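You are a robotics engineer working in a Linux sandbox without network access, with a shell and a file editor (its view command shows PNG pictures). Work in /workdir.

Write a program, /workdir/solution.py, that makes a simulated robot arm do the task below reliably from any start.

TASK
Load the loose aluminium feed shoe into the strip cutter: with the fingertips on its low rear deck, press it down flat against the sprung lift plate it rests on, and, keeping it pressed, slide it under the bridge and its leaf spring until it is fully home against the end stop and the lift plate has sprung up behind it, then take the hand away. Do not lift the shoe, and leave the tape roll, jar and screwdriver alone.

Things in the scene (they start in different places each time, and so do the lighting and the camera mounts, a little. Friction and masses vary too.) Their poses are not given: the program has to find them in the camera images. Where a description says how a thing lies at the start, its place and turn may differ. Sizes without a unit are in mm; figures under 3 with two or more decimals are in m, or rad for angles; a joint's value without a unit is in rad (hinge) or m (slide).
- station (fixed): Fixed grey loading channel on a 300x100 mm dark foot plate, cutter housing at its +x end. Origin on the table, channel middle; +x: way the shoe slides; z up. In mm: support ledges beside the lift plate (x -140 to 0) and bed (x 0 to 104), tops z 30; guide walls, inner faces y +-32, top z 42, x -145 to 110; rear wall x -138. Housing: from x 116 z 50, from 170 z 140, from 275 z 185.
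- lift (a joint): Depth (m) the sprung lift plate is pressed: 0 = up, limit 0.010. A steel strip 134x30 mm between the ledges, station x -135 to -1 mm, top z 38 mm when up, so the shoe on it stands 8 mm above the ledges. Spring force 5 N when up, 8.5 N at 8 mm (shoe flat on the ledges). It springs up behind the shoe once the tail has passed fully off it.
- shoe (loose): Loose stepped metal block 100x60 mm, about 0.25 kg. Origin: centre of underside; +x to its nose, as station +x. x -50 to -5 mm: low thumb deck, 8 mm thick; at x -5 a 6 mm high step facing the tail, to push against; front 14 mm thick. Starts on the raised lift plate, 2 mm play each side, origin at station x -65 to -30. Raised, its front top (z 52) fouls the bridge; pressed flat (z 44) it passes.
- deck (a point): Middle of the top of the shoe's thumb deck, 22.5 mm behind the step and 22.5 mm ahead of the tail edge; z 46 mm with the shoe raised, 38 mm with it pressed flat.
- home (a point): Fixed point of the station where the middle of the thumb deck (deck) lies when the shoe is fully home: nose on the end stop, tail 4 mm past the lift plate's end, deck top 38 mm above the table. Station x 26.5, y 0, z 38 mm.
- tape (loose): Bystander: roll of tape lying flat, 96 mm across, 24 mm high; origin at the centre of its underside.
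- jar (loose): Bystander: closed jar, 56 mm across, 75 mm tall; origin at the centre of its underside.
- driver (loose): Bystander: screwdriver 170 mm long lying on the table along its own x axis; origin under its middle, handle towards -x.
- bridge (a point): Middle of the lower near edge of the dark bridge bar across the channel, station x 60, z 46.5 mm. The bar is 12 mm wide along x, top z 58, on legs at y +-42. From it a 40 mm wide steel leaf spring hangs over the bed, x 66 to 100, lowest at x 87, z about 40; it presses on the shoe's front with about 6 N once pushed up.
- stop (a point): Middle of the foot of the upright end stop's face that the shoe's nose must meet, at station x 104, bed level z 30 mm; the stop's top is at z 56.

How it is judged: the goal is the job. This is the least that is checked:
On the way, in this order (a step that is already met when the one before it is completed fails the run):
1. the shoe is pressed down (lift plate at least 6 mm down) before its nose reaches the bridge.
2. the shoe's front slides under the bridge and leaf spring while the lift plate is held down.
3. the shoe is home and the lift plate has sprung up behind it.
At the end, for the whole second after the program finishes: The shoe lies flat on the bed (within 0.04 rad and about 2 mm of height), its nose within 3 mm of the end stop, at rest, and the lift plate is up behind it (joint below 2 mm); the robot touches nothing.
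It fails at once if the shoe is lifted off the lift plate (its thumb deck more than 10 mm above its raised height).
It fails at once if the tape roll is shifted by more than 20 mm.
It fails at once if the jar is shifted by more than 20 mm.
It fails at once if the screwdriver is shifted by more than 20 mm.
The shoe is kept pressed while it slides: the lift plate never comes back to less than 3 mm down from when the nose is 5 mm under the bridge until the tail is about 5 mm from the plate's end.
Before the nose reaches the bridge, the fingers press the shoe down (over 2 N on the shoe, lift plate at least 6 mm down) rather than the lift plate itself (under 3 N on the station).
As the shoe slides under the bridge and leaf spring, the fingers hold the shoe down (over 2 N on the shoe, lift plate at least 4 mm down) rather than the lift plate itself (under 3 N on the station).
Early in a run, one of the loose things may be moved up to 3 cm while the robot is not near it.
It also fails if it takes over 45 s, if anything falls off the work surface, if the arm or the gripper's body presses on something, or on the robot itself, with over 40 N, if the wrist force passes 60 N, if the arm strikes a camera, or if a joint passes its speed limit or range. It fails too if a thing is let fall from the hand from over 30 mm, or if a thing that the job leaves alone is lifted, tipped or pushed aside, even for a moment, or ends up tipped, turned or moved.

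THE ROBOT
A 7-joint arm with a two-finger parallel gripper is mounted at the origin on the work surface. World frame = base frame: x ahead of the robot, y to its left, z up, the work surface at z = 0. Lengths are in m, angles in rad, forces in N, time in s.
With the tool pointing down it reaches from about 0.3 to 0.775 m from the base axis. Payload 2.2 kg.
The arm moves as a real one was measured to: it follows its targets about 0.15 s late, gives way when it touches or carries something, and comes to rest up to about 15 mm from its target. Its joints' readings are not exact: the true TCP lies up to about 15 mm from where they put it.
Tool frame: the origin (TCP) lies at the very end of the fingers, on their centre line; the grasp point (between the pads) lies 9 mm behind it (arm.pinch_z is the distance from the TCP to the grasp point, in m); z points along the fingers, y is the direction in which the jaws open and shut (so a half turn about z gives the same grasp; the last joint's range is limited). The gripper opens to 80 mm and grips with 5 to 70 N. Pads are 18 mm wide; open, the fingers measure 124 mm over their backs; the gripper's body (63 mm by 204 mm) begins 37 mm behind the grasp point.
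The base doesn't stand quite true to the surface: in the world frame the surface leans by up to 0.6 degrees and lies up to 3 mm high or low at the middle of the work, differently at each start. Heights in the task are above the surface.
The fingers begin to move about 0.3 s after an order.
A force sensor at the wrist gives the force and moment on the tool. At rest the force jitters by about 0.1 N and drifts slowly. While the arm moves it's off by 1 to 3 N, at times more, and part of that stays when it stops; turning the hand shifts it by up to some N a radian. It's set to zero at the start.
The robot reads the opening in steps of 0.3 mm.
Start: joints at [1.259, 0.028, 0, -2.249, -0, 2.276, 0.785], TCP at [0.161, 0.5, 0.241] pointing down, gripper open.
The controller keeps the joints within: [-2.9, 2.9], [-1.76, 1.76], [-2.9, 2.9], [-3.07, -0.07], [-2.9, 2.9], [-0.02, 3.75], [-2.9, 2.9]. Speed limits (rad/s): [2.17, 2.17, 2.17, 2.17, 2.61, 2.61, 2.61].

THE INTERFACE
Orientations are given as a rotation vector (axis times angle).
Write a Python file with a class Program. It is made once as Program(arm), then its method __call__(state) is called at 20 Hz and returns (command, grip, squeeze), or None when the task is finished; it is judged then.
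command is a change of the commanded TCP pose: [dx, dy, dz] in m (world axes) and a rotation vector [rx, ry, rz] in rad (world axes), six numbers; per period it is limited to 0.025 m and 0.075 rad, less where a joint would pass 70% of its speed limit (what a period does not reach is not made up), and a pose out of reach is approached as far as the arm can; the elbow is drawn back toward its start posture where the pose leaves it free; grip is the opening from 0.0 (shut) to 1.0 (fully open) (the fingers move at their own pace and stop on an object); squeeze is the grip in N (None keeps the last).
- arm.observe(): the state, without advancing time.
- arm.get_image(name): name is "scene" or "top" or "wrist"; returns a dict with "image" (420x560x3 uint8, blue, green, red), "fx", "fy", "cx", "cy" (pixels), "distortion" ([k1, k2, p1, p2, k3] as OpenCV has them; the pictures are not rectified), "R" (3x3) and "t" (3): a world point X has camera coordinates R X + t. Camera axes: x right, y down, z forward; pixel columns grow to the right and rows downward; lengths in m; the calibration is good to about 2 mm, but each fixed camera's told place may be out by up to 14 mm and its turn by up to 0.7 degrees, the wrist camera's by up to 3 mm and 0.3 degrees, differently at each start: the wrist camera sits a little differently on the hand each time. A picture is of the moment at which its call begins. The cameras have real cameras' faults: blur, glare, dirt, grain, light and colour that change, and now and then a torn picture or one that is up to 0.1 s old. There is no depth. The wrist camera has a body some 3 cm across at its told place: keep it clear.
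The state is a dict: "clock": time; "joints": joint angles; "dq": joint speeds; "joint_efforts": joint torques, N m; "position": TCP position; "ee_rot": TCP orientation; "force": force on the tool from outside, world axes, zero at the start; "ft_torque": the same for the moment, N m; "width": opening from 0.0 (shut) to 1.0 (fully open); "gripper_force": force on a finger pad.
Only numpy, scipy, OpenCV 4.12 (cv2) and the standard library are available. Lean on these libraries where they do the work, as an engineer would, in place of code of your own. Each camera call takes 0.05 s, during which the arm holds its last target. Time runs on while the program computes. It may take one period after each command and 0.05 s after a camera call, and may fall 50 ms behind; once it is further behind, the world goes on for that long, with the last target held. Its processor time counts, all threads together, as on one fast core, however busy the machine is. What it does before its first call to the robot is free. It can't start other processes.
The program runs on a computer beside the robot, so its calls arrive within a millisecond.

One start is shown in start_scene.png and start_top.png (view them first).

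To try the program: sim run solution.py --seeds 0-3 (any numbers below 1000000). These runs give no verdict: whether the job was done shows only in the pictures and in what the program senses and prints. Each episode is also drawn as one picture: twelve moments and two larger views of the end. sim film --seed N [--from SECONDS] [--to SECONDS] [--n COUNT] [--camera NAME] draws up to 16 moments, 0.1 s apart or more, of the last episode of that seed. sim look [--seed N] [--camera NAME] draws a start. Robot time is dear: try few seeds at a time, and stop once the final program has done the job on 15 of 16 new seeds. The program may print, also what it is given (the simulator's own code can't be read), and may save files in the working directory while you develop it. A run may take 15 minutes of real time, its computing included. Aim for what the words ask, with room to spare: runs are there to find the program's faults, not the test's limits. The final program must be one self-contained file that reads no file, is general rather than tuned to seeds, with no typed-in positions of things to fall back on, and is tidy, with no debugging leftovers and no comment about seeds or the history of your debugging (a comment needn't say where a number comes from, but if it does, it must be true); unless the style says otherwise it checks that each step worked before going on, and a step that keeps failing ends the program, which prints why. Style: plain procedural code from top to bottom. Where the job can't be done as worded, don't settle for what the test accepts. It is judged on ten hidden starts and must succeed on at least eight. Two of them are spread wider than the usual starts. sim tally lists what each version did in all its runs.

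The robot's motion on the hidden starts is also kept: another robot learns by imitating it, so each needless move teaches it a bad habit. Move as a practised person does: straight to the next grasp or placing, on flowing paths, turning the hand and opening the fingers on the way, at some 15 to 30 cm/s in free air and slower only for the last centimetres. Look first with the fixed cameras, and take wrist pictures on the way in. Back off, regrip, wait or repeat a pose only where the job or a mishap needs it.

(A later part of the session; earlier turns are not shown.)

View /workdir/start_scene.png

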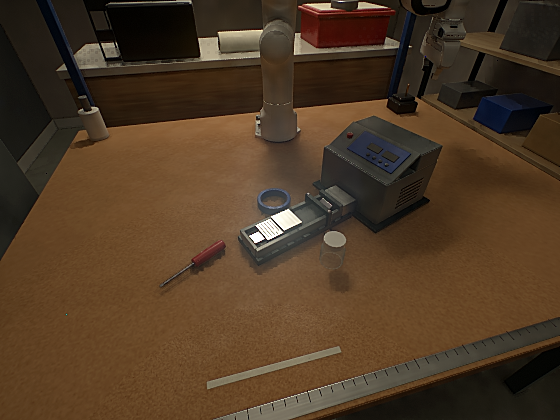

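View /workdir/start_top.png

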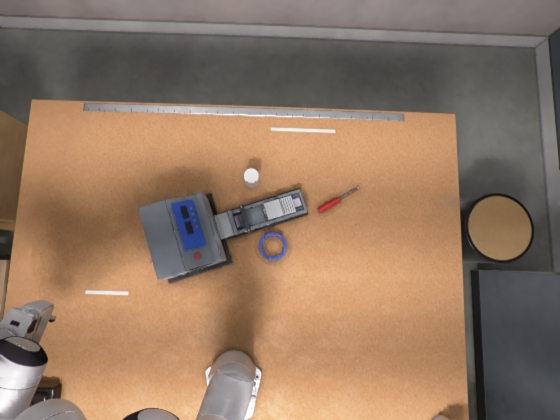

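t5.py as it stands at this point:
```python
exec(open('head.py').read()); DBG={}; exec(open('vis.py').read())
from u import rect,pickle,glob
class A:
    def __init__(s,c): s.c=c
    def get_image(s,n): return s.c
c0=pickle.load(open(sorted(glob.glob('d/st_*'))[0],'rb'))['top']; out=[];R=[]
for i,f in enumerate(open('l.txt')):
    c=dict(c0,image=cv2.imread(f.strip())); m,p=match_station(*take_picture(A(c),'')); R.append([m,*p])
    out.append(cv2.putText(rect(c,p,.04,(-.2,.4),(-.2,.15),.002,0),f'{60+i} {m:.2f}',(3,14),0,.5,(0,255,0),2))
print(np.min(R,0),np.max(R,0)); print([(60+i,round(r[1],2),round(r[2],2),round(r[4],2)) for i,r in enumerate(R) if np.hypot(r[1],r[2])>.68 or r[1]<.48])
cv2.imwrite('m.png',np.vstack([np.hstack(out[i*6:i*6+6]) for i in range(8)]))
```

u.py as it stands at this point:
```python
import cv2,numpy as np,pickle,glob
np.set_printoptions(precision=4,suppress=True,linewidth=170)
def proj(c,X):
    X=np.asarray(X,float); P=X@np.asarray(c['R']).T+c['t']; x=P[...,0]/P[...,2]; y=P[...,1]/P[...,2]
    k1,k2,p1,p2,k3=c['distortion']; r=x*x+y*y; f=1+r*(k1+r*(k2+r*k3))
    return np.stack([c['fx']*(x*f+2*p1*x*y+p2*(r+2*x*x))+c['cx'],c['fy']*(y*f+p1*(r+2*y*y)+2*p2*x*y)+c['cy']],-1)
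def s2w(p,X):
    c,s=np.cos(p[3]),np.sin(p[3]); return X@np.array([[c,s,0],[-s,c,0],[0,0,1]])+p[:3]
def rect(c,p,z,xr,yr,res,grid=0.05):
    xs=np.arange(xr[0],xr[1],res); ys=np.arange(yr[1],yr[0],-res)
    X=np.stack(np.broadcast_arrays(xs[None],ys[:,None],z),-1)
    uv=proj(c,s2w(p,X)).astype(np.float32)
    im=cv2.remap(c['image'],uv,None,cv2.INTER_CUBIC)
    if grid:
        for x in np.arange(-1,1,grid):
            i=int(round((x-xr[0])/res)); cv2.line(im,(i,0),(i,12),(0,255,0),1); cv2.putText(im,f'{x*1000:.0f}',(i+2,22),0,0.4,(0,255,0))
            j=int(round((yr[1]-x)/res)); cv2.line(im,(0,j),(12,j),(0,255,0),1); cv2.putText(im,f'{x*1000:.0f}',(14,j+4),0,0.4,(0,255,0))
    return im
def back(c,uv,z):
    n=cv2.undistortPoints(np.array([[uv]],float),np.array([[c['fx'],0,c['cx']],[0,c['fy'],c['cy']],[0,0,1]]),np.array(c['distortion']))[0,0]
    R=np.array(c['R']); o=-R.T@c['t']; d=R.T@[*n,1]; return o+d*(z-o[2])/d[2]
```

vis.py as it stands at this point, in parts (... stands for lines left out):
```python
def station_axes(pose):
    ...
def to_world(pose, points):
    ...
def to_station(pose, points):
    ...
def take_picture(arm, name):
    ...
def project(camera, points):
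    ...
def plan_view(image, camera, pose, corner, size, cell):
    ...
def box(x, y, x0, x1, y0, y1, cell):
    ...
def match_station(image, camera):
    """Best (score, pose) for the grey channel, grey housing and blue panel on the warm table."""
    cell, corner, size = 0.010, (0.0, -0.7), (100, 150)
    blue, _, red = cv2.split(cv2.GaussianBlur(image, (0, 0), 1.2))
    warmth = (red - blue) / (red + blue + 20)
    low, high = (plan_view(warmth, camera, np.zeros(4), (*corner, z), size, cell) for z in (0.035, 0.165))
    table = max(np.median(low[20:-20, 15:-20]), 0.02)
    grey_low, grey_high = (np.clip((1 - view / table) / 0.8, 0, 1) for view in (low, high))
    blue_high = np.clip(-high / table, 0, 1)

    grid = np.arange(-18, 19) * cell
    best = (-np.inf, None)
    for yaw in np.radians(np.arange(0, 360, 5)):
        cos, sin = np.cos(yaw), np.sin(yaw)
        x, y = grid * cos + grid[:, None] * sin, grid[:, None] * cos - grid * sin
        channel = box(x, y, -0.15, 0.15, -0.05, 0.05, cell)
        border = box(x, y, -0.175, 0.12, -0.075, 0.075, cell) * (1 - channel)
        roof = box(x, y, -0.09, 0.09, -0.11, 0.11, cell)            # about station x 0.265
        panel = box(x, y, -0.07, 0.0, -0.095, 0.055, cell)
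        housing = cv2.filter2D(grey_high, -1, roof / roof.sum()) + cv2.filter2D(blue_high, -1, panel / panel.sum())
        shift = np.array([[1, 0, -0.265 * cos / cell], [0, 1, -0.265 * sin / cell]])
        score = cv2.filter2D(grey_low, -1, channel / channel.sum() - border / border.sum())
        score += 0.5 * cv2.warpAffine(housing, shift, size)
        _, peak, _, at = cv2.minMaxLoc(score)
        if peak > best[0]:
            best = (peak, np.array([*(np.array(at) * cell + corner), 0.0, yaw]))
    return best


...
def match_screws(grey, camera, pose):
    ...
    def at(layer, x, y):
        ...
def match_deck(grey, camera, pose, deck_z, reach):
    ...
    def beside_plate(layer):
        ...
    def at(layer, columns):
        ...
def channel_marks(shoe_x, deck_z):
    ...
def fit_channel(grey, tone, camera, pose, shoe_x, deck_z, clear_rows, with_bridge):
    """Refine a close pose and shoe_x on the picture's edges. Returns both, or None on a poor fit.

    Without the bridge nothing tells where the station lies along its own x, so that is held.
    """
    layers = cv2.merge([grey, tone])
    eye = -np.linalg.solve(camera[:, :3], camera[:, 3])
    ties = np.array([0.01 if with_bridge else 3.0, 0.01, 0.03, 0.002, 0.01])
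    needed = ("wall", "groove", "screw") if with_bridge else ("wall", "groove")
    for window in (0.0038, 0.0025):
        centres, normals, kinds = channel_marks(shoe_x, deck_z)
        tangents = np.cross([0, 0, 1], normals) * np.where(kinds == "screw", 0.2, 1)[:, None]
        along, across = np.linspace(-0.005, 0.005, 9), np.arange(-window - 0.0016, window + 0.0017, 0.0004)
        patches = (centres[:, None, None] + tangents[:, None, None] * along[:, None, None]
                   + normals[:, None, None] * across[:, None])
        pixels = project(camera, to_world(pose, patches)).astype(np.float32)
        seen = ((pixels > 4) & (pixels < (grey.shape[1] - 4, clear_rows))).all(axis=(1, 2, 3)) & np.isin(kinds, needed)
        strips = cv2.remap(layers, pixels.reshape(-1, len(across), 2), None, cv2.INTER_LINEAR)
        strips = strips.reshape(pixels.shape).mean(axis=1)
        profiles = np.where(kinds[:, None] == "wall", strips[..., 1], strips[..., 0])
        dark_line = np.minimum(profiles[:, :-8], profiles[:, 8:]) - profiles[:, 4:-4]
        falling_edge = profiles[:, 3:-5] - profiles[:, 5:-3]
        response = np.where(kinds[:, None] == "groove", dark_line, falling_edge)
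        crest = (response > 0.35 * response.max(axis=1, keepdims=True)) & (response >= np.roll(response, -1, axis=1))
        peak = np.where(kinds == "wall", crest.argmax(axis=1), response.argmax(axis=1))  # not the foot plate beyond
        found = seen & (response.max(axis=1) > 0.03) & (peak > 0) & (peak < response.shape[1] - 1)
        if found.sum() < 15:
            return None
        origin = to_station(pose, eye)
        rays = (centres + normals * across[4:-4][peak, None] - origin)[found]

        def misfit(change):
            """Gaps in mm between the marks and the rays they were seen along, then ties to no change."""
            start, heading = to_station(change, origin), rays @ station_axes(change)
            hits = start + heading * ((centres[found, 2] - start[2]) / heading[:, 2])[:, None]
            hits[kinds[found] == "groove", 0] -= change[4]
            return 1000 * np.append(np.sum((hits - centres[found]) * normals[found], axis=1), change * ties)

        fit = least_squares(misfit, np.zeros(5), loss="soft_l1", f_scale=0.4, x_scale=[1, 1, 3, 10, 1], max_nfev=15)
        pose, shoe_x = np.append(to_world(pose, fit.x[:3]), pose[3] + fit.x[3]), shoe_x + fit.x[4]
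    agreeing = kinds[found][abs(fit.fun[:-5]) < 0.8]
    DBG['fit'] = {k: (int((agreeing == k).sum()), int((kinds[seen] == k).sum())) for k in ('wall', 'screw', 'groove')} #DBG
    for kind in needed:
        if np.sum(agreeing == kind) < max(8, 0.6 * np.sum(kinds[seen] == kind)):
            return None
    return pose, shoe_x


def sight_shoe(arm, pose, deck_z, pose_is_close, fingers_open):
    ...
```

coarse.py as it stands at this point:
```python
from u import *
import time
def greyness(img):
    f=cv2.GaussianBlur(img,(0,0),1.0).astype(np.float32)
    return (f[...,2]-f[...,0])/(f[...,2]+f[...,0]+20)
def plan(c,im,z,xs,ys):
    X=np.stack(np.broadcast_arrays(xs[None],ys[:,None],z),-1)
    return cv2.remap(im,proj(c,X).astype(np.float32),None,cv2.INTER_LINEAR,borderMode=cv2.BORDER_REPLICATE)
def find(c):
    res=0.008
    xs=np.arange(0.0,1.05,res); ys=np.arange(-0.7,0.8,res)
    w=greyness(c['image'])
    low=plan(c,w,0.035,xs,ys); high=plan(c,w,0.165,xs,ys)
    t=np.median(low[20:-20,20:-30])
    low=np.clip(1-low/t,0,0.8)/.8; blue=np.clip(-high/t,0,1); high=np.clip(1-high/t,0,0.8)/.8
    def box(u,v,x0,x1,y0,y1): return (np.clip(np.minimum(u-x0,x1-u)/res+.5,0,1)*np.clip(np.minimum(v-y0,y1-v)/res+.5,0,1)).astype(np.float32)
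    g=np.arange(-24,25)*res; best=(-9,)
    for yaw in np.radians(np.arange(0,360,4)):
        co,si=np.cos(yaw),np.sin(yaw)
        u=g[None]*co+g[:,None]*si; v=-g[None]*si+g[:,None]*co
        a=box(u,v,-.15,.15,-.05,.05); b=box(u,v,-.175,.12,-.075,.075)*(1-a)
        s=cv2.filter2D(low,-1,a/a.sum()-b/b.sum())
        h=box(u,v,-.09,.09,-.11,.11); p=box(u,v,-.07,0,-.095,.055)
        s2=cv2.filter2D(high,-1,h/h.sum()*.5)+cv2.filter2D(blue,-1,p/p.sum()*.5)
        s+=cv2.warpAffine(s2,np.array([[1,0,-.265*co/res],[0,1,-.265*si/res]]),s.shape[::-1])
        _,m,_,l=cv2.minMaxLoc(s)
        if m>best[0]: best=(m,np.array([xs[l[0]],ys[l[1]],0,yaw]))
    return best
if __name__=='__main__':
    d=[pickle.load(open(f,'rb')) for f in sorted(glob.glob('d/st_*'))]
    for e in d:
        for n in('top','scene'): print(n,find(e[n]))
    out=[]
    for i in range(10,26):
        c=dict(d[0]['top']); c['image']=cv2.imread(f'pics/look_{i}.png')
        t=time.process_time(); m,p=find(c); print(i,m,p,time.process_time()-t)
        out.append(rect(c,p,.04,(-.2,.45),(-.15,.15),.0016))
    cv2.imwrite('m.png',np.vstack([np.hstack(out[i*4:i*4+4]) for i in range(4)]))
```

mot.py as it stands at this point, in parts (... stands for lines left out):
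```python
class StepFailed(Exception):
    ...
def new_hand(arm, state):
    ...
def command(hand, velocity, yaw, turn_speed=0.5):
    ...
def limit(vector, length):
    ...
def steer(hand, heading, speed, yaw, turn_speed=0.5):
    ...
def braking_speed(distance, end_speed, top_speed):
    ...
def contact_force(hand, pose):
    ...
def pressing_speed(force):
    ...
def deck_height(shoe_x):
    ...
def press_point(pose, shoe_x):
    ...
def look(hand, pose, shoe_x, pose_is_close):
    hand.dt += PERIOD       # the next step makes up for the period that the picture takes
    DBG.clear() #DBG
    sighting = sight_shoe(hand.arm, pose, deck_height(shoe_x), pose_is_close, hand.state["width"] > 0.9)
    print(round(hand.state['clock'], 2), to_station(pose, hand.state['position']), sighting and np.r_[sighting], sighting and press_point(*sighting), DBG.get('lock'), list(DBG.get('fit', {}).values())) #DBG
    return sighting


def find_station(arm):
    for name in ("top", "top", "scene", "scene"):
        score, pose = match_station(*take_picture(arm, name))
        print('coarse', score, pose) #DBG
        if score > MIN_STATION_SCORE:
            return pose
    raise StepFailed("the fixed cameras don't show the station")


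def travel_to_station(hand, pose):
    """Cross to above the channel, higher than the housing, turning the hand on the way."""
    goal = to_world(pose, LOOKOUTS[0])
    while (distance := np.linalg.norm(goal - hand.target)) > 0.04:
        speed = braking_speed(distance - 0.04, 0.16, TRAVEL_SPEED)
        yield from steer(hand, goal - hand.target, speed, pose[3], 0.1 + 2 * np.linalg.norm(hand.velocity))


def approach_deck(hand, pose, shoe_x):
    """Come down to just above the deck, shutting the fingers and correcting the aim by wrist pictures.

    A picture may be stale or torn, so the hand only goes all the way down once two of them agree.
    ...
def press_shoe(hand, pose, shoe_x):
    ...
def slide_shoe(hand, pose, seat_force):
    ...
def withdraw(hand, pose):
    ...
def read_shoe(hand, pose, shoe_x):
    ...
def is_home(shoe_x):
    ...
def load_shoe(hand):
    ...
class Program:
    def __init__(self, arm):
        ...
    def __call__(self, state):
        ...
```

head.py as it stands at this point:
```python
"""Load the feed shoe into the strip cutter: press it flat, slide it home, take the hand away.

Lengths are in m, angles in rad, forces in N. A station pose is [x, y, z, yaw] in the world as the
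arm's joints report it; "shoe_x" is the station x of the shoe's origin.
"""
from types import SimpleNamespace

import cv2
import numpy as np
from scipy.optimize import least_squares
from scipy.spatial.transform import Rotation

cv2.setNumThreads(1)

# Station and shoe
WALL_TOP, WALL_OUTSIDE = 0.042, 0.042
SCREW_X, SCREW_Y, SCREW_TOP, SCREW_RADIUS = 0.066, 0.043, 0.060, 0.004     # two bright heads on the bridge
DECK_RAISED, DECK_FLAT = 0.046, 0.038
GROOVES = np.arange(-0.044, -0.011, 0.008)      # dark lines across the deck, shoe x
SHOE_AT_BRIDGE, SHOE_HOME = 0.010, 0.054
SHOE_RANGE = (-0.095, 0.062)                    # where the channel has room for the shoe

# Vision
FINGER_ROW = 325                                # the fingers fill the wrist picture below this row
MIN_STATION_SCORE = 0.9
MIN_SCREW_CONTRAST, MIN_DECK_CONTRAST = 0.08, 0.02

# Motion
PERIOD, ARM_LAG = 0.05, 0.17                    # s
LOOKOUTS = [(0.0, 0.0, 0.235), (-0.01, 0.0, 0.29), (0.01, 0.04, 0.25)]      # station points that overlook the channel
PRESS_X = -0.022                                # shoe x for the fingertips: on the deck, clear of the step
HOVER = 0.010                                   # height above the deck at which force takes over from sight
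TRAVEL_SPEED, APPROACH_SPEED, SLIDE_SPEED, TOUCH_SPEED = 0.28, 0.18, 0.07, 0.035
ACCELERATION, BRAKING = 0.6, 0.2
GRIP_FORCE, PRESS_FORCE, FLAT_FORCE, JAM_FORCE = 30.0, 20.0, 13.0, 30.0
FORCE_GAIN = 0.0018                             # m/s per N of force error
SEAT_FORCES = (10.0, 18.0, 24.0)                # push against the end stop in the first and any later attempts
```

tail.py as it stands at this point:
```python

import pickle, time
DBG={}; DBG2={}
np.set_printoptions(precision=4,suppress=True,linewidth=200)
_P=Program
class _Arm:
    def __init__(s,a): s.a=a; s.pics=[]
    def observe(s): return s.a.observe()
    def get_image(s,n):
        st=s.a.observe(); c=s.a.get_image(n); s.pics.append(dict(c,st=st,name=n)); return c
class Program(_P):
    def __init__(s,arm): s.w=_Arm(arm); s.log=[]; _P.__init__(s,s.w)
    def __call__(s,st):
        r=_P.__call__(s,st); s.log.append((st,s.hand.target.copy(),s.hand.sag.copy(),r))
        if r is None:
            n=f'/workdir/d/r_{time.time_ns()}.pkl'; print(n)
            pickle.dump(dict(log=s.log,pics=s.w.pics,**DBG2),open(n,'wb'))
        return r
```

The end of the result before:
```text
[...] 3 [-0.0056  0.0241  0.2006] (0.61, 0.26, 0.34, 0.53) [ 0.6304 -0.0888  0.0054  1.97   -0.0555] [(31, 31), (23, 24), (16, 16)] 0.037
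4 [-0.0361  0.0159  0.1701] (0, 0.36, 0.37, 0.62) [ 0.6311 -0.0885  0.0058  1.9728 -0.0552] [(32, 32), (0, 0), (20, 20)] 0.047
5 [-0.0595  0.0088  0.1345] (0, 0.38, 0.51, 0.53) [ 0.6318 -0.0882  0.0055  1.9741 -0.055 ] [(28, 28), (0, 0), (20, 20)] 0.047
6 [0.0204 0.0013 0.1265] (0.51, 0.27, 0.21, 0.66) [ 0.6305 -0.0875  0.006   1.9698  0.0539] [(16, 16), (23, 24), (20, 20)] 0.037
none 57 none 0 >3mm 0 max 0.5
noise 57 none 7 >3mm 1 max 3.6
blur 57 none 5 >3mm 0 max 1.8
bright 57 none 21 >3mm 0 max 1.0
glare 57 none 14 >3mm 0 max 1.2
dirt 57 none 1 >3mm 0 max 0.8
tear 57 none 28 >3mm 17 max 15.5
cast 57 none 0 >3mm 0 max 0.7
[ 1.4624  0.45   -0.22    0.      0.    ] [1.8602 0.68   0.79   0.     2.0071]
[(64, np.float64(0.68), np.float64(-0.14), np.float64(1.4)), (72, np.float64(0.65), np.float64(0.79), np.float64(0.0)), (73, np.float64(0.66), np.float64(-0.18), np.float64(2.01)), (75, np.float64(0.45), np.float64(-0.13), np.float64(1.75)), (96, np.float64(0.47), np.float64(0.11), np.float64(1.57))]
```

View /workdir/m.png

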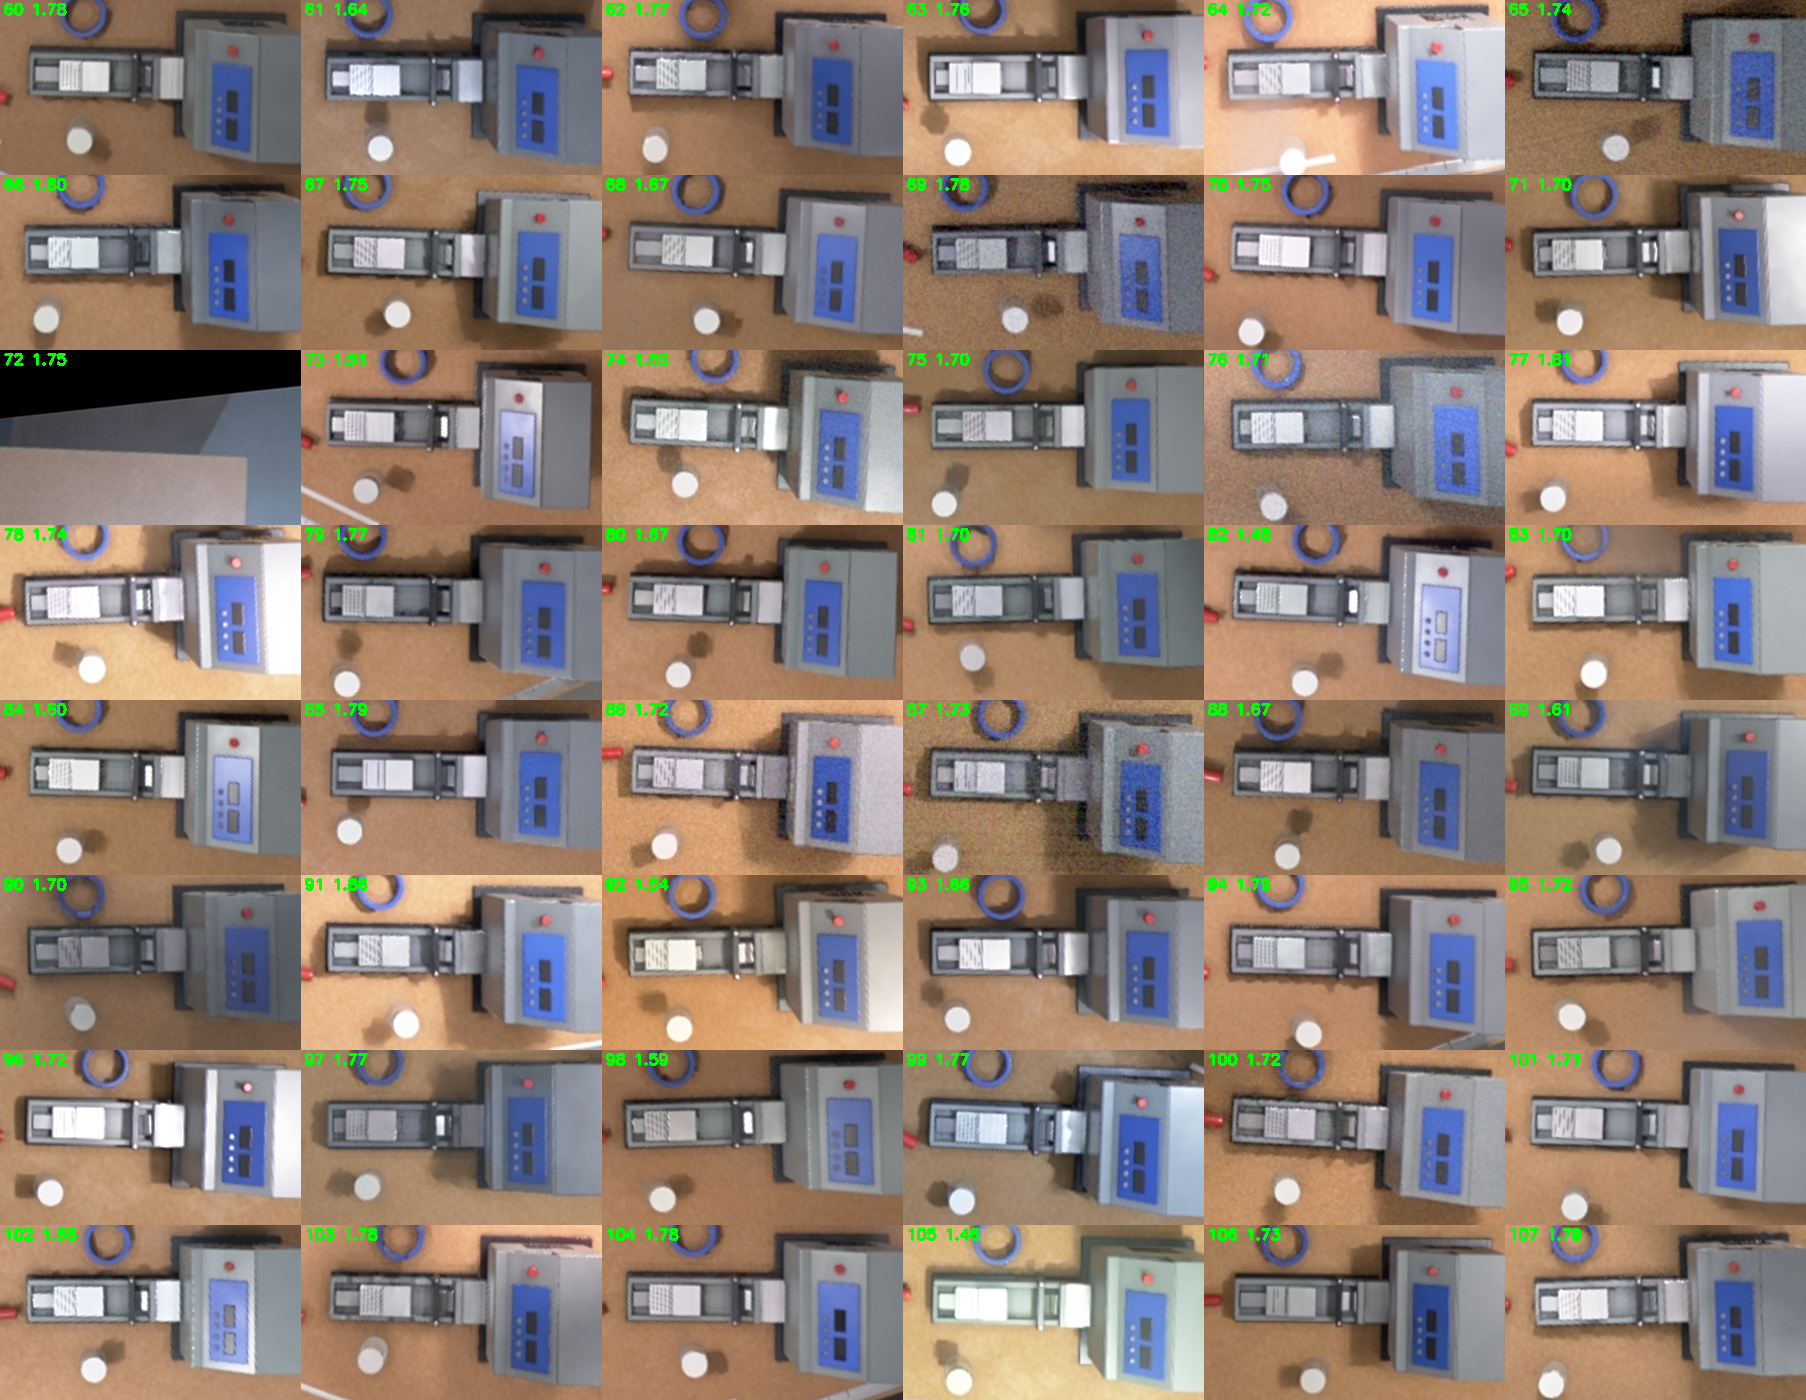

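```bash
cd /workdir; python3 - <<'E'
s=open('vis.py').read()
s=s.replace('''        housing = cv2.filter2D(grey_high, -1, roof / roof.sum()) + cv2.filter2D(blue_high, -1, panel / panel.sum())
''','''        around_panel = roof * (1 - panel)
        housing = cv2.filter2D(grey_high, -1, roof / roof.sum())
        housing += cv2.filter2D(blue_high, -1, panel / panel.sum() - around_panel / around_panel.sum())
''')
s=s.replace('''    grid = np.arange(-18, 19) * cell
''','''    radius = np.hypot(corner[0] + cell * np.arange(size[0]), corner[1] + cell * np.arange(size[1])[:, None])
    in_reach = ((radius > 0.27) & (radius < 0.82)).astype(np.uint8)

    grid = np.arange(-18, 19) * cell
''').replace("_, peak, _, at = cv2.minMaxLoc(score)","_, peak, _, at = cv2.minMaxLoc(score, in_reach)")
s=s.replace("(0.0, -0.7), (100, 150)","(0.0, -0.7), (105, 140)")
open('vis.py','w').write(s)
E
python3 t5.py; cat > t6.py <<'E'
exec(open('head.py').read()); DBG={}; exec(open('vis.py').read())
from u import *
class A:
    def __init__(s,c): s.c=c
    def get_image(s,n): return s.c
e=pickle.load(open('d/r_1799218606836977921.pkl','rb')); c=e['pics'][1]
print(sight_shoe(A(c),e['pose'],.046,False,True),DBG)
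im,cam=take_picture(A(c),''); g=np.log(cv2.GaussianBlur(im,(0,0),.6)+10).mean(2)
for r in(-.018,-.006,.006,.018): print([np.round(match_screws(g,cam,e['pose']+[0,0,r,t]),3) for t in (-.035,0,.035)])
cv2.imwrite('m2.png',c['image'])
# best rival of the coarse search
c0=pickle.load(open(sorted(glob.glob('d/st_*'))[0],'rb'))['top']; R=[]
for i,f in enumerate(open('l.txt')):
    im=cv2.imread(f.strip()); c=dict(c0,image=im); m,p=match_station(*take_picture(A(c),''))
    pts=proj(c,s2w(p,np.array([[x,y*w,z] for x,w,z in((-.16,.06,0),(.15,.14,0),(.39,.14,.19),(.39,.14,0),(.17,.13,.15)) for y in(-1,1)])))
    cv2.fillConvexPoly(im,cv2.convexHull(pts.astype(np.int32)),np.median(im[150:300,100:400].reshape(-1,3),0).tolist())
    R.append((m,match_station(*take_picture(A(c),''))[0]))
R=np.array(R); print(R.min(0),R.max(0))
E
python3 t6.py
```

View /workdir/m2.png

```text
[ 1.1108  0.45   -0.22    0.      1.1345] [1.735  0.68   0.15   0.     2.0071]
[(64, np.float64(0.68), np.float64(-0.14), np.float64(1.4)), (73, np.float64(0.66), np.float64(-0.18), np.float64(2.01)), (75, np.float64(0.45), np.float64(-0.13), np.float64(1.75)), (96, np.float64(0.47), np.float64(0.11), np.float64(1.57))]
None {'second': (0.91, -0.02), 0.1021464979269382: (0.66, 0.15, 0.16, 0.41), 0.04451412500259802: (0.63, 0.07, 0.34, 0.15), 0.0997909945257831: (0.61, 0.16, 0.14, 0.41), 0.055751696063850886: (0.54, 0.1, 0.23, 0.41), 0.0541696440749071: (0.51, 0.11, 0.19, 0.44), 0.027684277702449377: (0.45, 0.06, 0.4, 0.16), 0.04796905259244037: (0.42, 0.11, 0.21, 0.26), 0.023775758026107614: (0.41, 0.06, 0.34, 0.09), 0.056462435137177636: (0.37, 0.15, 0.18, 0.31), 'lock': (0.66, 0.15, 0.16, 0.41), 'fit': {'wall': (38, 38), 'screw': (14, 24), 'groove': (20, 20)}}
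[array([ 0.407, -0.003,  0.003]), array([ 0.629, -0.004,  0.   ]), array([ 0.454, -0.004, -0.002])]
[array([ 0.419, -0.001,  0.005]), array([ 0.662, -0.001,  0.002]), array([ 0.536, -0.002,  0.   ])]
[array([0.364, 0.002, 0.005]), array([0.606, 0.002, 0.002]), array([ 0.512,  0.001, -0.001])]
[array([0.186, 0.006, 0.005]), array([0.287, 0.005, 0.003]), array([ 0.278, -0.041, -0.051])]
[1.1108 0.6279] [1.735  0.9994]
```

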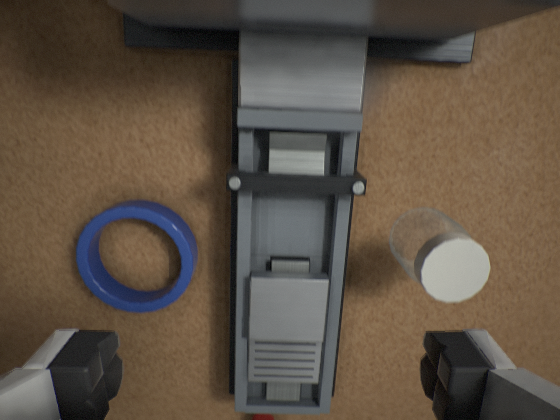

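```bash
cd /workdir; python3 - <<'E'
s=open('vis.py').read()
s=s.replace("blue_high = np.clip(-high / table, 0, 1)","blue_high = np.clip(-high / 0.35, 0, 1)")
s=s.replace('''        score = cv2.filter2D(grey_low, -1, channel / channel.sum() - border / border.sum())
''','''        score = np.minimum(*(cv2.filter2D(grey_low, -1, channel / channel.sum() - side / side.sum())
                             for side in (border * (y > 0), border * (y < 0))))
''')
s=s.replace('''    needed = ("wall", "groove", "screw") if with_bridge else ("wall", "groove")
''','''    needed = {"wall": 0.6, "groove": 0.6}       # share of the marks in view that must agree with the fit
    if with_bridge:
        needed["screw"] = 0.4
''').replace("np.isin(kinds, needed)","np.isin(kinds, list(needed))").replace("    for kind in needed:\n","    for kind, share in needed.items():\n").replace("max(8, 0.6 *","max(8, share *")
open('vis.py','w').write(s)
E
python3 t5.py; python3 t6.py | tail -1; python3 t4.py; python3 -c "
exec(open('head.py').read()); DBG={}; exec(open('vis.py').read())
from u import pickle,glob
class A:
    def __init__(s,c): s.c=c
    def get_image(s,n): return s.c
for f in sorted(glob.glob('d/st_*')):
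    e=pickle.load(open(f,'rb'))
    for n in('top','scene'): print(n,match_station(*take_picture(A(e[n]),'')))
print([round(match_station(*take_picture(A(dict(e['top'],image=cv2.imread(f'pics/look_{i}.png'))),''))[0],2) for i in range(10,26)])
"
```

View /workdir/m.png

```text
[ 0.9832  0.45   -0.23    0.      1.1345] [1.6921 0.68   0.14   0.     2.0071]
[(64, np.float64(0.68), np.float64(-0.14), np.float64(1.4)), (73, np.float64(0.66), np.float64(-0.19), np.float64(2.01)), (75, np.float64(0.45), np.float64(-0.13), np.float64(1.75)), (96, np.float64(0.46), np.float64(0.11), np.float64(1.57))]
[0.9832 0.6257] [1.6921 0.9996]
none 60 none 0 >3mm 0 max 0.5
noise 60 none 5 >3mm 1 max 3.6
blur 60 none 0 >3mm 0 max 1.8
bright 60 none 21 >3mm 0 max 1.0
glare 60 none 14 >3mm 0 max 1.3
dirt 60 none 1 >3mm 0 max 0.8
tear 60 none 27 >3mm 19 max 15.8
cast 60 none 0 >3mm 0 max 0.7
top (1.3264999389648438, array([ 0.61  , -0.03  ,  0.    ,  1.1345]))
scene (1.0715653896331787, array([ 0.59  , -0.02  ,  0.    ,  1.2217]))
top (1.4968910217285156, array([0.53  , 0.17  , 0.    , 2.0071]))
scene (1.2298007011413574, array([0.57  , 0.13  , 0.    , 2.0071]))
[1.56, 1.63, 1.6, 1.54, 1.59, 1.66, 1.69, 1.68, 1.07, 1.63, 1.61, 1.38, 1.63, 1.56, 1.58, 1.68]
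```

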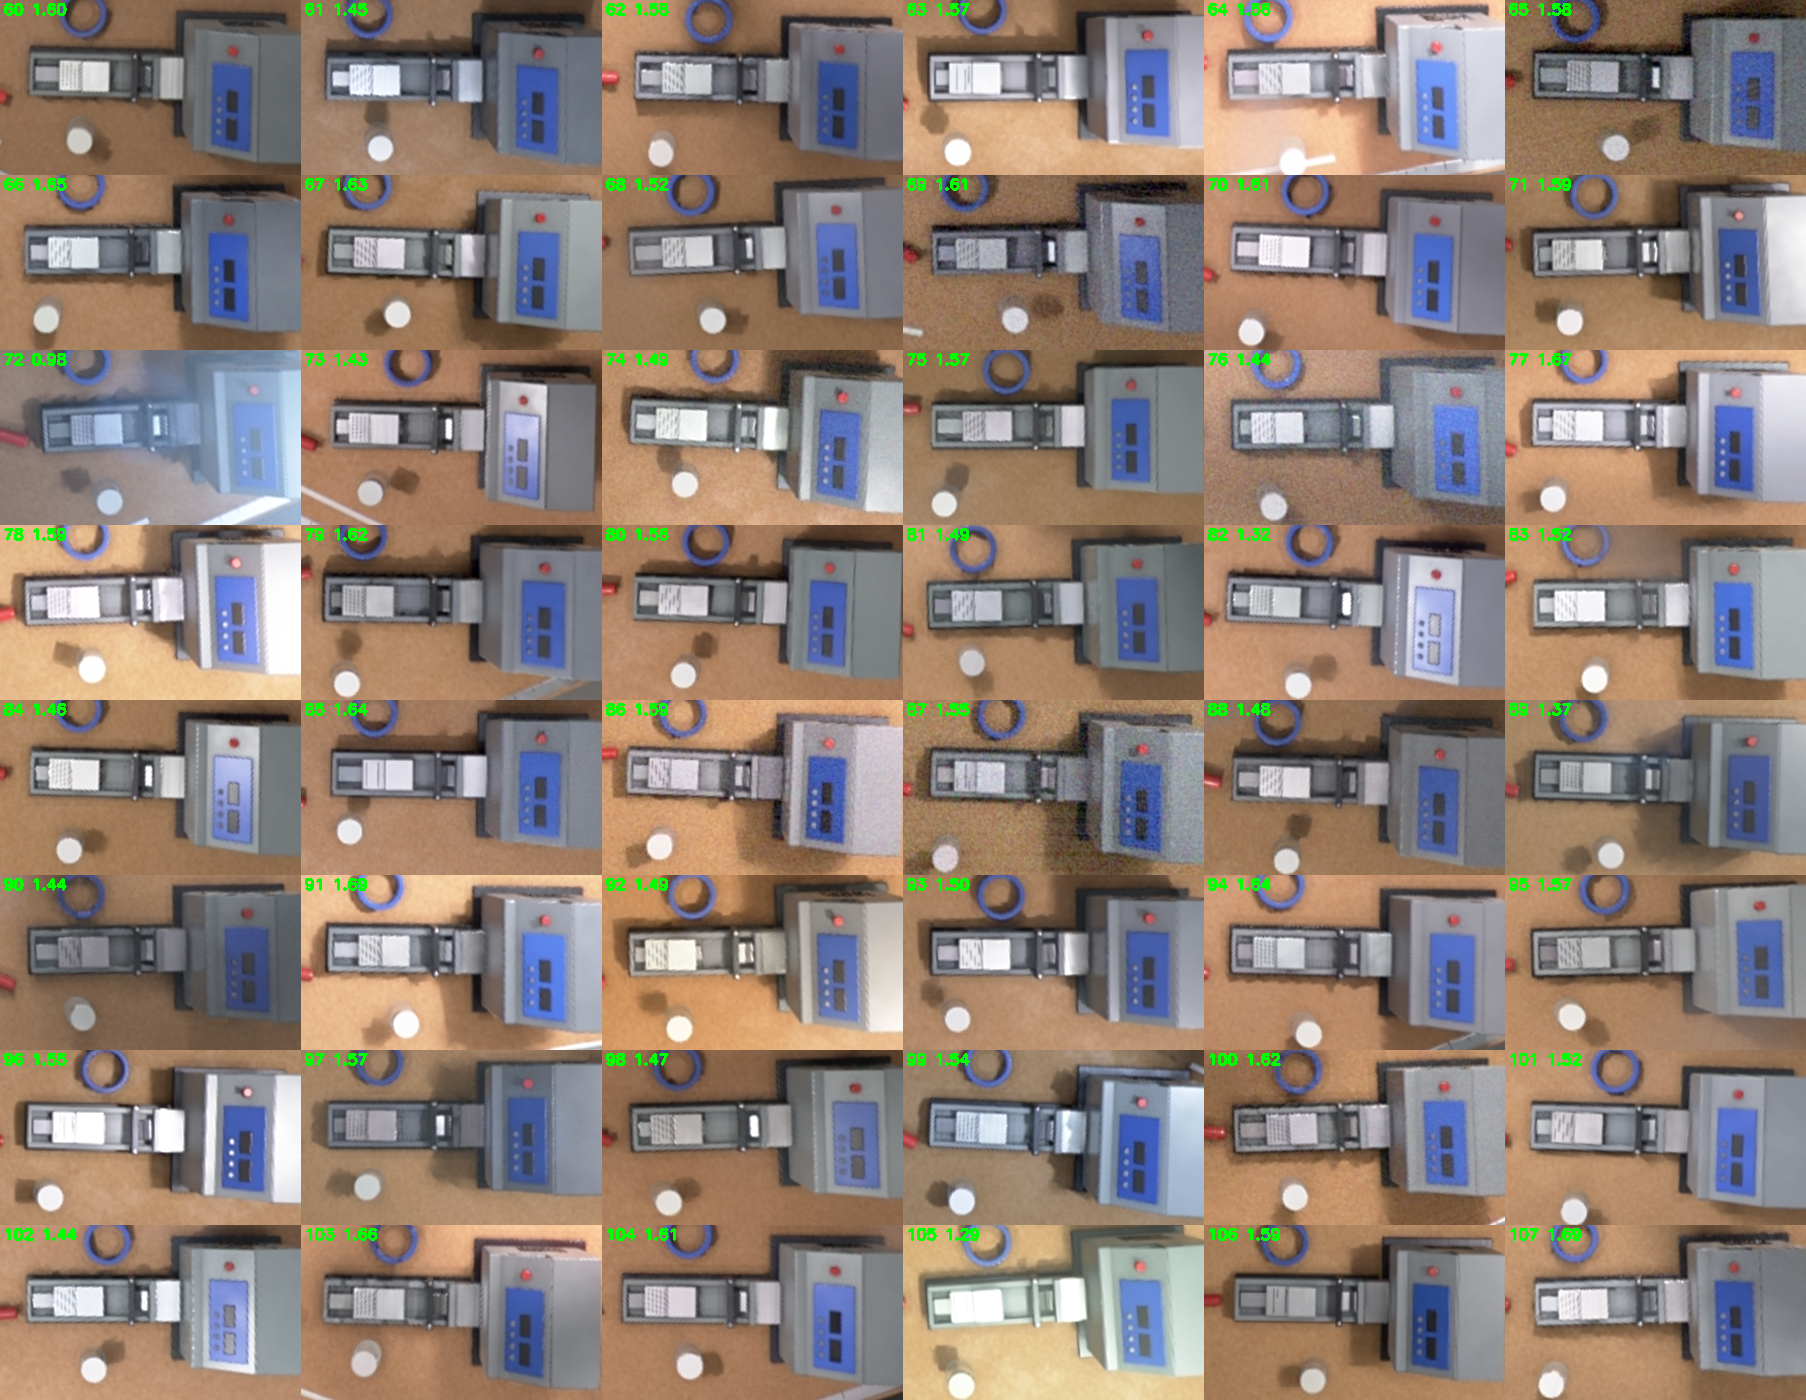

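```bash
cd /workdir; python3 - <<'E'
m=open('mot.py').read()
i=m.index('def find_station'); j=m.index('def travel_to')
m=m[:i]+'''def find_station(arm):
    """The station's rough pose from the top camera; the scene camera may overrule a weak match."""
    for _ in range(3):
        score, pose = match_station(*take_picture(arm, "top"))
        print('coarse', score, pose) #DBG
        if score < SURE_STATION_SCORE:
            other_score, other = match_station(*take_picture(arm, "scene"))
            print('coarse', other_score, other) #DBG
            if other_score > score and (score < MIN_STATION_SCORE or np.linalg.norm(other[:2] - pose[:2]) > 0.08):
                score, pose = other_score, other
        if score >= MIN_STATION_SCORE:
            return pose
    raise StepFailed("the fixed cameras don't show the station")


'''+m[j:]
open('mot.py','w').write(m)
h=open('head.py').read().replace('MIN_STATION_SCORE = 0.9','MIN_STATION_SCORE, SURE_STATION_SCORE = 0.85, 1.2')
open('head.py','w').write(h)
t=open('tail.py').read().replace("        r=_P.__call__","        if not s.log: s.first=s.w.a.get_image('scene')\n        r=_P.__call__").replace("pics=s.w.pics,","pics=s.w.pics,first=s.first,last=s.w.a.get_image('scene'),")
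open('tail.py','w').write(t)
E
cat head.py vis.py mot.py tail.py > dev.py; sim run dev.py --seeds 72,73,75
cat > inj.py <<'E'
_s=sight_shoe; _n=[0]
def sight_shoe(*a):
    r=_s(*a); _n[0]+=1
    return r if _n[0]>7 else None
_sl=slide_shoe
def slide_shoe(hand,pose,f):
    for c in _sl(hand,pose,f):
        if f==SEAT_FORCES[0] and to_station(pose,hand.state['position'])[0]>SHOE_HOME+PRESS_X-0.007: return
        yield c
E
cat dev.py inj.py > dev2.py; sim run dev2.py --seeds 96
```

```text
seed 72: ran (10.81 s, 0.31 s of it while the program computed)
  peaks (forces smoothed over 0.04 s; joint_speed as a share of its limit): {'wrist_N': 24.21, 'joint_speed': 0.3}
  printed:
    coarse 0.9512104988098145 [ 0.64   -0.11    0.      1.2217]
    coarse 1.2084403038024902 [ 0.66   -0.09    0.      1.2217]
    3.41 [0.0292 0.06   0.2379] [ 0.648  -0.0913  0.012   1.1986 -0.0378] [ 0.6263 -0.1469  0.058 ] (0.38, 0.15, 0.31, 0.51) [(34, 38), (16, 24), (20, 20)]
    3.66 [-0.0124  0.0277  0.2202] [ 0.6486 -0.0919  0.0106  1.2002 -0.0385] [ 0.6267 -0.1483  0.0566] (0.58, 0.17, 0.4, 0.64) [(38, 38), (20, 24), (20, 20)]
    3.91 [-0.0323  0.0145  0.1902] [ 0.6489 -0.0921  0.0098  1.2091 -0.0387] [ 0.6274 -0.1489  0.0558] (0.61, 0.19, 0.35, 0.57) [(36, 36), (8, 14), (20, 20)]
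    4.16 [-0.0448  0.0087  0.1475] [ 0.6492 -0.0922  0.01    1.2025 -0.0379] [ 0.6277 -0.1481  0.056 ] (0, 0.2, 0.42, 0.61) [(30, 30), (0, 0), (20, 20)]
    4.41 [-0.055   0.0012  0.1072] [ 0.6494 -0.0923  0.0092  1.2048 -0.0375] [ 0.628  -0.1479  0.0552] (0, 0.24, 0.35, 0.54) [(24, 24), (0, 0), (20, 20)]
    flat [-0.0579 -0.0019  0.0358] [-1.0336 -2.4376 14.1009] [-0.1226 -0.2266 -0.116 ]
    home [ 0.0369 -0.002   0.0353] [11.6249 -1.253  20.3764]
    9.41 [ 0.0293 -0.0056  0.1234] [ 0.6497 -0.0906  0.0087  1.2079  0.0543] [ 0.6612 -0.0604  0.0467] (0.58, 0.21, 0.47, 0.34) [(14, 14), (24, 24), (20, 20)]
    The shoe is home.
    /workdir/d/r_1799219083682559691.pkl
seed 73: ran (11.08 s, 0.13 s of it while the program computed)
  peaks (forces smoothed over 0.04 s; joint_speed as a share of its limit): {'wrist_N': 22.28, 'joint_speed': 0.46}
  printed:
    coarse 1.4512897729873657 [ 0.64   -0.16    0.      2.0071]
    3.33 [0.0638 0.0195 0.2379] [ 0.6401 -0.163   0.0112  1.9874 -0.0571] [ 0.6721 -0.2353  0.0572] (0.6, 0.07, 0.48, 0.55) [(32, 38), (22, 24), (20, 20)]
    3.58 [0.0271 0.0109 0.2208] [ 0.6404 -0.1632  0.0125  1.9886 -0.0564] [ 0.6723 -0.2348  0.0585] (0.56, 0.16, 0.29, 0.67) [(37, 38), (21, 24), (20, 20)]
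    3.83 [-0.0081  0.0084  0.193 ] [ 0.6412 -0.1629  0.0111  1.9884 -0.0572] [ 0.6733 -0.2353  0.0571] (0.6, 0.17, 0.47, 0.6) [(23, 30), (23, 24), (16, 16)]
    4.08 [-0.0396  0.0062  0.1641] [ 0.6418 -0.1627  0.0128  1.988  -0.056 ] [ 0.6734 -0.234   0.0588] (0, 0.24, 0.43, 0.55) [(31, 32), (0, 0), (20, 20)]
    4.33 [-0.0626  0.0045  0.1264] [ 0.6425 -0.1623  0.0125  1.9818 -0.056 ] [ 0.6737 -0.2338  0.0585] (0, 0.32, 0.31, 0.92) [(27, 28), (0, 0), (20, 20)]
    flat [-0.0799 -0.0037  0.0376] [-2.1639 -1.5842 13.5612] [ 0.7047  0.1279 -0.1667]
    home [ 0.0326 -0.0013  0.0352] [12.0789  1.0432 17.985 ]
    9.68 [0.0184 0.0008 0.1226] [ 0.6416 -0.1619  0.0108  1.9862  0.0538] [ 0.6288 -0.1328  0.0488] (0.63, 0.27, 0.18, 0.49) [(16, 16), (24, 24), (19, 20)]
    The shoe is home.
    /workdir/d/r_1799219082451009349.pkl
seed 75: ran (10.09 s, 0.19 s of it while the program computed)
  peaks (forces smoothed over 0.04 s; joint_speed as a share of its limit): {'wrist_N': 25.55, 'joint_speed': 0.41}
  printed:
    coarse 1.5734403133392334 [ 0.44   -0.12    0.      1.7453]
    2.94 [0.0582 0.0204 0.2387] [ 0.4493 -0.1221  0.0019  1.7147 -0.0303] [ 0.4568 -0.1738  0.0479] (0.56, 0.14, 0.15, 0.48) [(38, 38), (24, 24), (20, 20)]
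    3.19 [0.0253 0.0216 0.2318] [ 0.4496 -0.1222  0.0018  1.7162 -0.0308] [ 0.4572 -0.1744  0.0478] (0.62, 0.24, 0.16, 0.58) [(38, 38), (24, 24), (20, 20)]
    3.44 [-0.0031  0.0159  0.2039] [ 0.4496 -0.1214  0.0016  1.7154 -0.0312] [ 0.4573 -0.174   0.0476] (0.68, 0.31, 0.17, 0.6) [(31, 31), (24, 24), (20, 20)]
    3.69 [-0.0272  0.0094  0.1656] [ 0.4502 -0.1206  0.0013  1.7164 -0.0312] [ 0.4579 -0.1732  0.0473] (0.63, 0.32, 0.17, 0.56) [(30, 30), (17, 18), (20, 20)]
    3.94 [-0.0437  0.0035  0.1253] [ 0.4508 -0.1205  0.0016  1.7183 -0.0307] [ 0.4585 -0.1727  0.0476] (0, 0.31, 0.33, 0.46) [(26, 26), (0, 0), (20, 20)]
    flat [-0.055  -0.0038  0.0392] [-0.7807 -2.1867 13.3976] [-0.3728  0.0381 -0.06  ]
    home [ 0.033  -0.0032  0.0386] [15.1356  0.5442 19.365 ]
    8.69 [ 0.021  -0.0008  0.128 ] [ 0.4502 -0.1203  0.0018  1.7197  0.0543] [ 0.4454 -0.0884  0.0398] (0.5, 0.3, 0.14, 0.52) [(16, 16), (24, 24), (20, 20)]
    The shoe is home.
    /workdir/d/r_1799219082527955877.pkl
seed 72 drawn, picture: /workdir/pics/film_18_72.png
seed 73 drawn, picture: /workdir/pics/film_18_73.png
seed 75 drawn, picture: /workdir/pics/film_18_75.png
3 run
seed 96: ran (15.42 s, 0.17 s of it while the program computed)
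  peaks (forces smoothed over 0.04 s; joint_speed as a share of its limit): {'wrist_N': 35.99, 'joint_speed': 0.38}
  printed:
    coarse 1.5701842308044434 [0.45   0.11   0.     1.5708]
    2.22 [0.0457 0.0415 0.2377] None None (0.42, 0.19, 0.18, 0.61) [(35, 38), (19, 24), (20, 20)]
    2.47 [0.0182 0.0201 0.2372] None None (0.47, 0.24, 0.17, 0.52) [(38, 38), (24, 24), (20, 20)]
    2.72 [0.003  0.0062 0.2353] None None (0.46, 0.25, 0.17, 0.49) [(38, 38), (24, 24), (20, 20)]
    2.97 [-0.0013  0.0014  0.2346] None None (0.46, 0.3, 0.16, 0.43) [(38, 38), (24, 24), (20, 20)]
    3.22 [-0.0003  0.001   0.2345] None None (0.46, 0.31, 0.16, 0.46) [(38, 38), (24, 24), (20, 20)]
    3.47 [-0.0014 -0.0009  0.2374] None None (0.48, 0.28, 0.17, 0.44) [(38, 38), (24, 24), (20, 20)]
    3.72 [-0.0055 -0.0062  0.2617] None None (0.48, 0.22, 0.18, 0.45) [(38, 38), (24, 24), (20, 20)]
    3.97 [-0.0096 -0.0042  0.2836] [ 0.4663  0.1081  0.0034  1.5396 -0.0466] [0.4642 0.0396 0.0494] (0.5, 0.27, 0.16, 0.45) [(38, 38), (24, 24), (20, 20)]
    4.22 [-0.0094  0.0104  0.2861] [ 0.4665  0.108   0.0038  1.537  -0.0464] [0.4642 0.0395 0.0498] (0.48, 0.28, 0.18, 0.42) [(38, 38), (24, 24), (20, 20)]
    4.47 [-0.0132  0.0019  0.2861] [ 0.4662  0.1078  0.0034  1.5396 -0.0464] [0.4641 0.0394 0.0494] (0.52, 0.25, 0.16, 0.49) [(38, 38), (24, 24), (20, 20)]
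    4.72 [-0.0252  0.0008  0.2581] [ 0.4664  0.1077  0.0033  1.5399 -0.0463] [0.4643 0.0395 0.0493] (0.51, 0.29, 0.17, 0.48) [(38, 38), (24, 24), (20, 20)]
    4.97 [-0.0391  0.0003  0.2115] [ 0.4666  0.1089  0.0039  1.5401 -0.046 ] [0.4645 0.0409 0.0499] (0.41, 0.34, 0.18, 0.48) [(38, 38), (11, 14), (20, 20)]
    5.22 [-0.0501  0.0016  0.1688] [ 0.4667  0.1089  0.0045  1.5413 -0.0446] [0.4647 0.0423 0.0505] (0, 0.32, 0.15, 0.51) [(34, 34), (0, 0), (20, 20)]
    5.47 [-0.0574  0.0025  0.1252] [ 0.4668  0.1089  0.0043  1.5442 -0.0438] [0.465  0.0431 0.0503] (0, 0.34, 0.19, 0.5) [(28, 28), (0, 0), (20, 20)]
    flat [-0.0656 -0.0013  0.0383] [ 1.3057 -5.604  18.1539] [0.3564 0.4938 0.0578]
    9.82 [ 0.0171 -0.0049  0.1264] [0.4664 0.1109 0.0032 1.5438 0.0519] [0.4672 0.1408 0.0412] (0.44, 0.34, 0.21, 0.45) [(18, 18), (24, 24), (20, 20)]
    9.97 [ 0.0162 -0.0045  0.1329] [0.4663 0.1108 0.0032 1.5432 0.0519] [0.4671 0.1407 0.0412] (0.45, 0.35, 0.2, 0.48) [(18, 18), (24, 24), (20, 20)]
    Attempt failed: the shoe lies 2 mm short of the end stop.
    9.97 [ 0.0162 -0.0045  0.1329] [0.4663 0.1108 0.0031 1.5432 0.0518] [0.4671 0.1405 0.0411] (0.47, 0.35, 0.21, 0.49) [(18, 18), (24, 24), (20, 20)]
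    10.22 [ 0.0132 -0.0015  0.1326] [0.4664 0.1108 0.0035 1.5448 0.052 ] [0.4671 0.1407 0.0415] (0.38, 0.4, 0.17, 0.43) [(18, 18), (24, 24), (20, 20)]
    10.47 [0.0167 0.0088 0.1028] [0.4664 0.1112 0.0033 1.5432 0.0517] [0.4672 0.1408 0.0413] (0.34, 0.33, 0.22, 0.43) [(14, 14), (24, 24), (20, 20)]
    flat [ 0.0304 -0.0015  0.0391] [ 1.9898 -6.1367 14.659 ] [-0.2049  0.02   -0.1898]
    home [ 0.0431 -0.0025  0.0389] [23.6877 -4.4536 23.8509]
    14.02 [ 0.0335 -0.0079  0.1284] [0.4663 0.1107 0.0035 1.5433 0.0545] [0.4672 0.1431 0.0415] (0.41, 0.41, 0.14, 0.47) [(14, 14), (24, 24), (20, 20)]
    The shoe is home.
    /workdir/d/r_1799219108600886590.pkl
seed 96 drawn, picture: /workdir/pics/film_19_96.png
1 run
```

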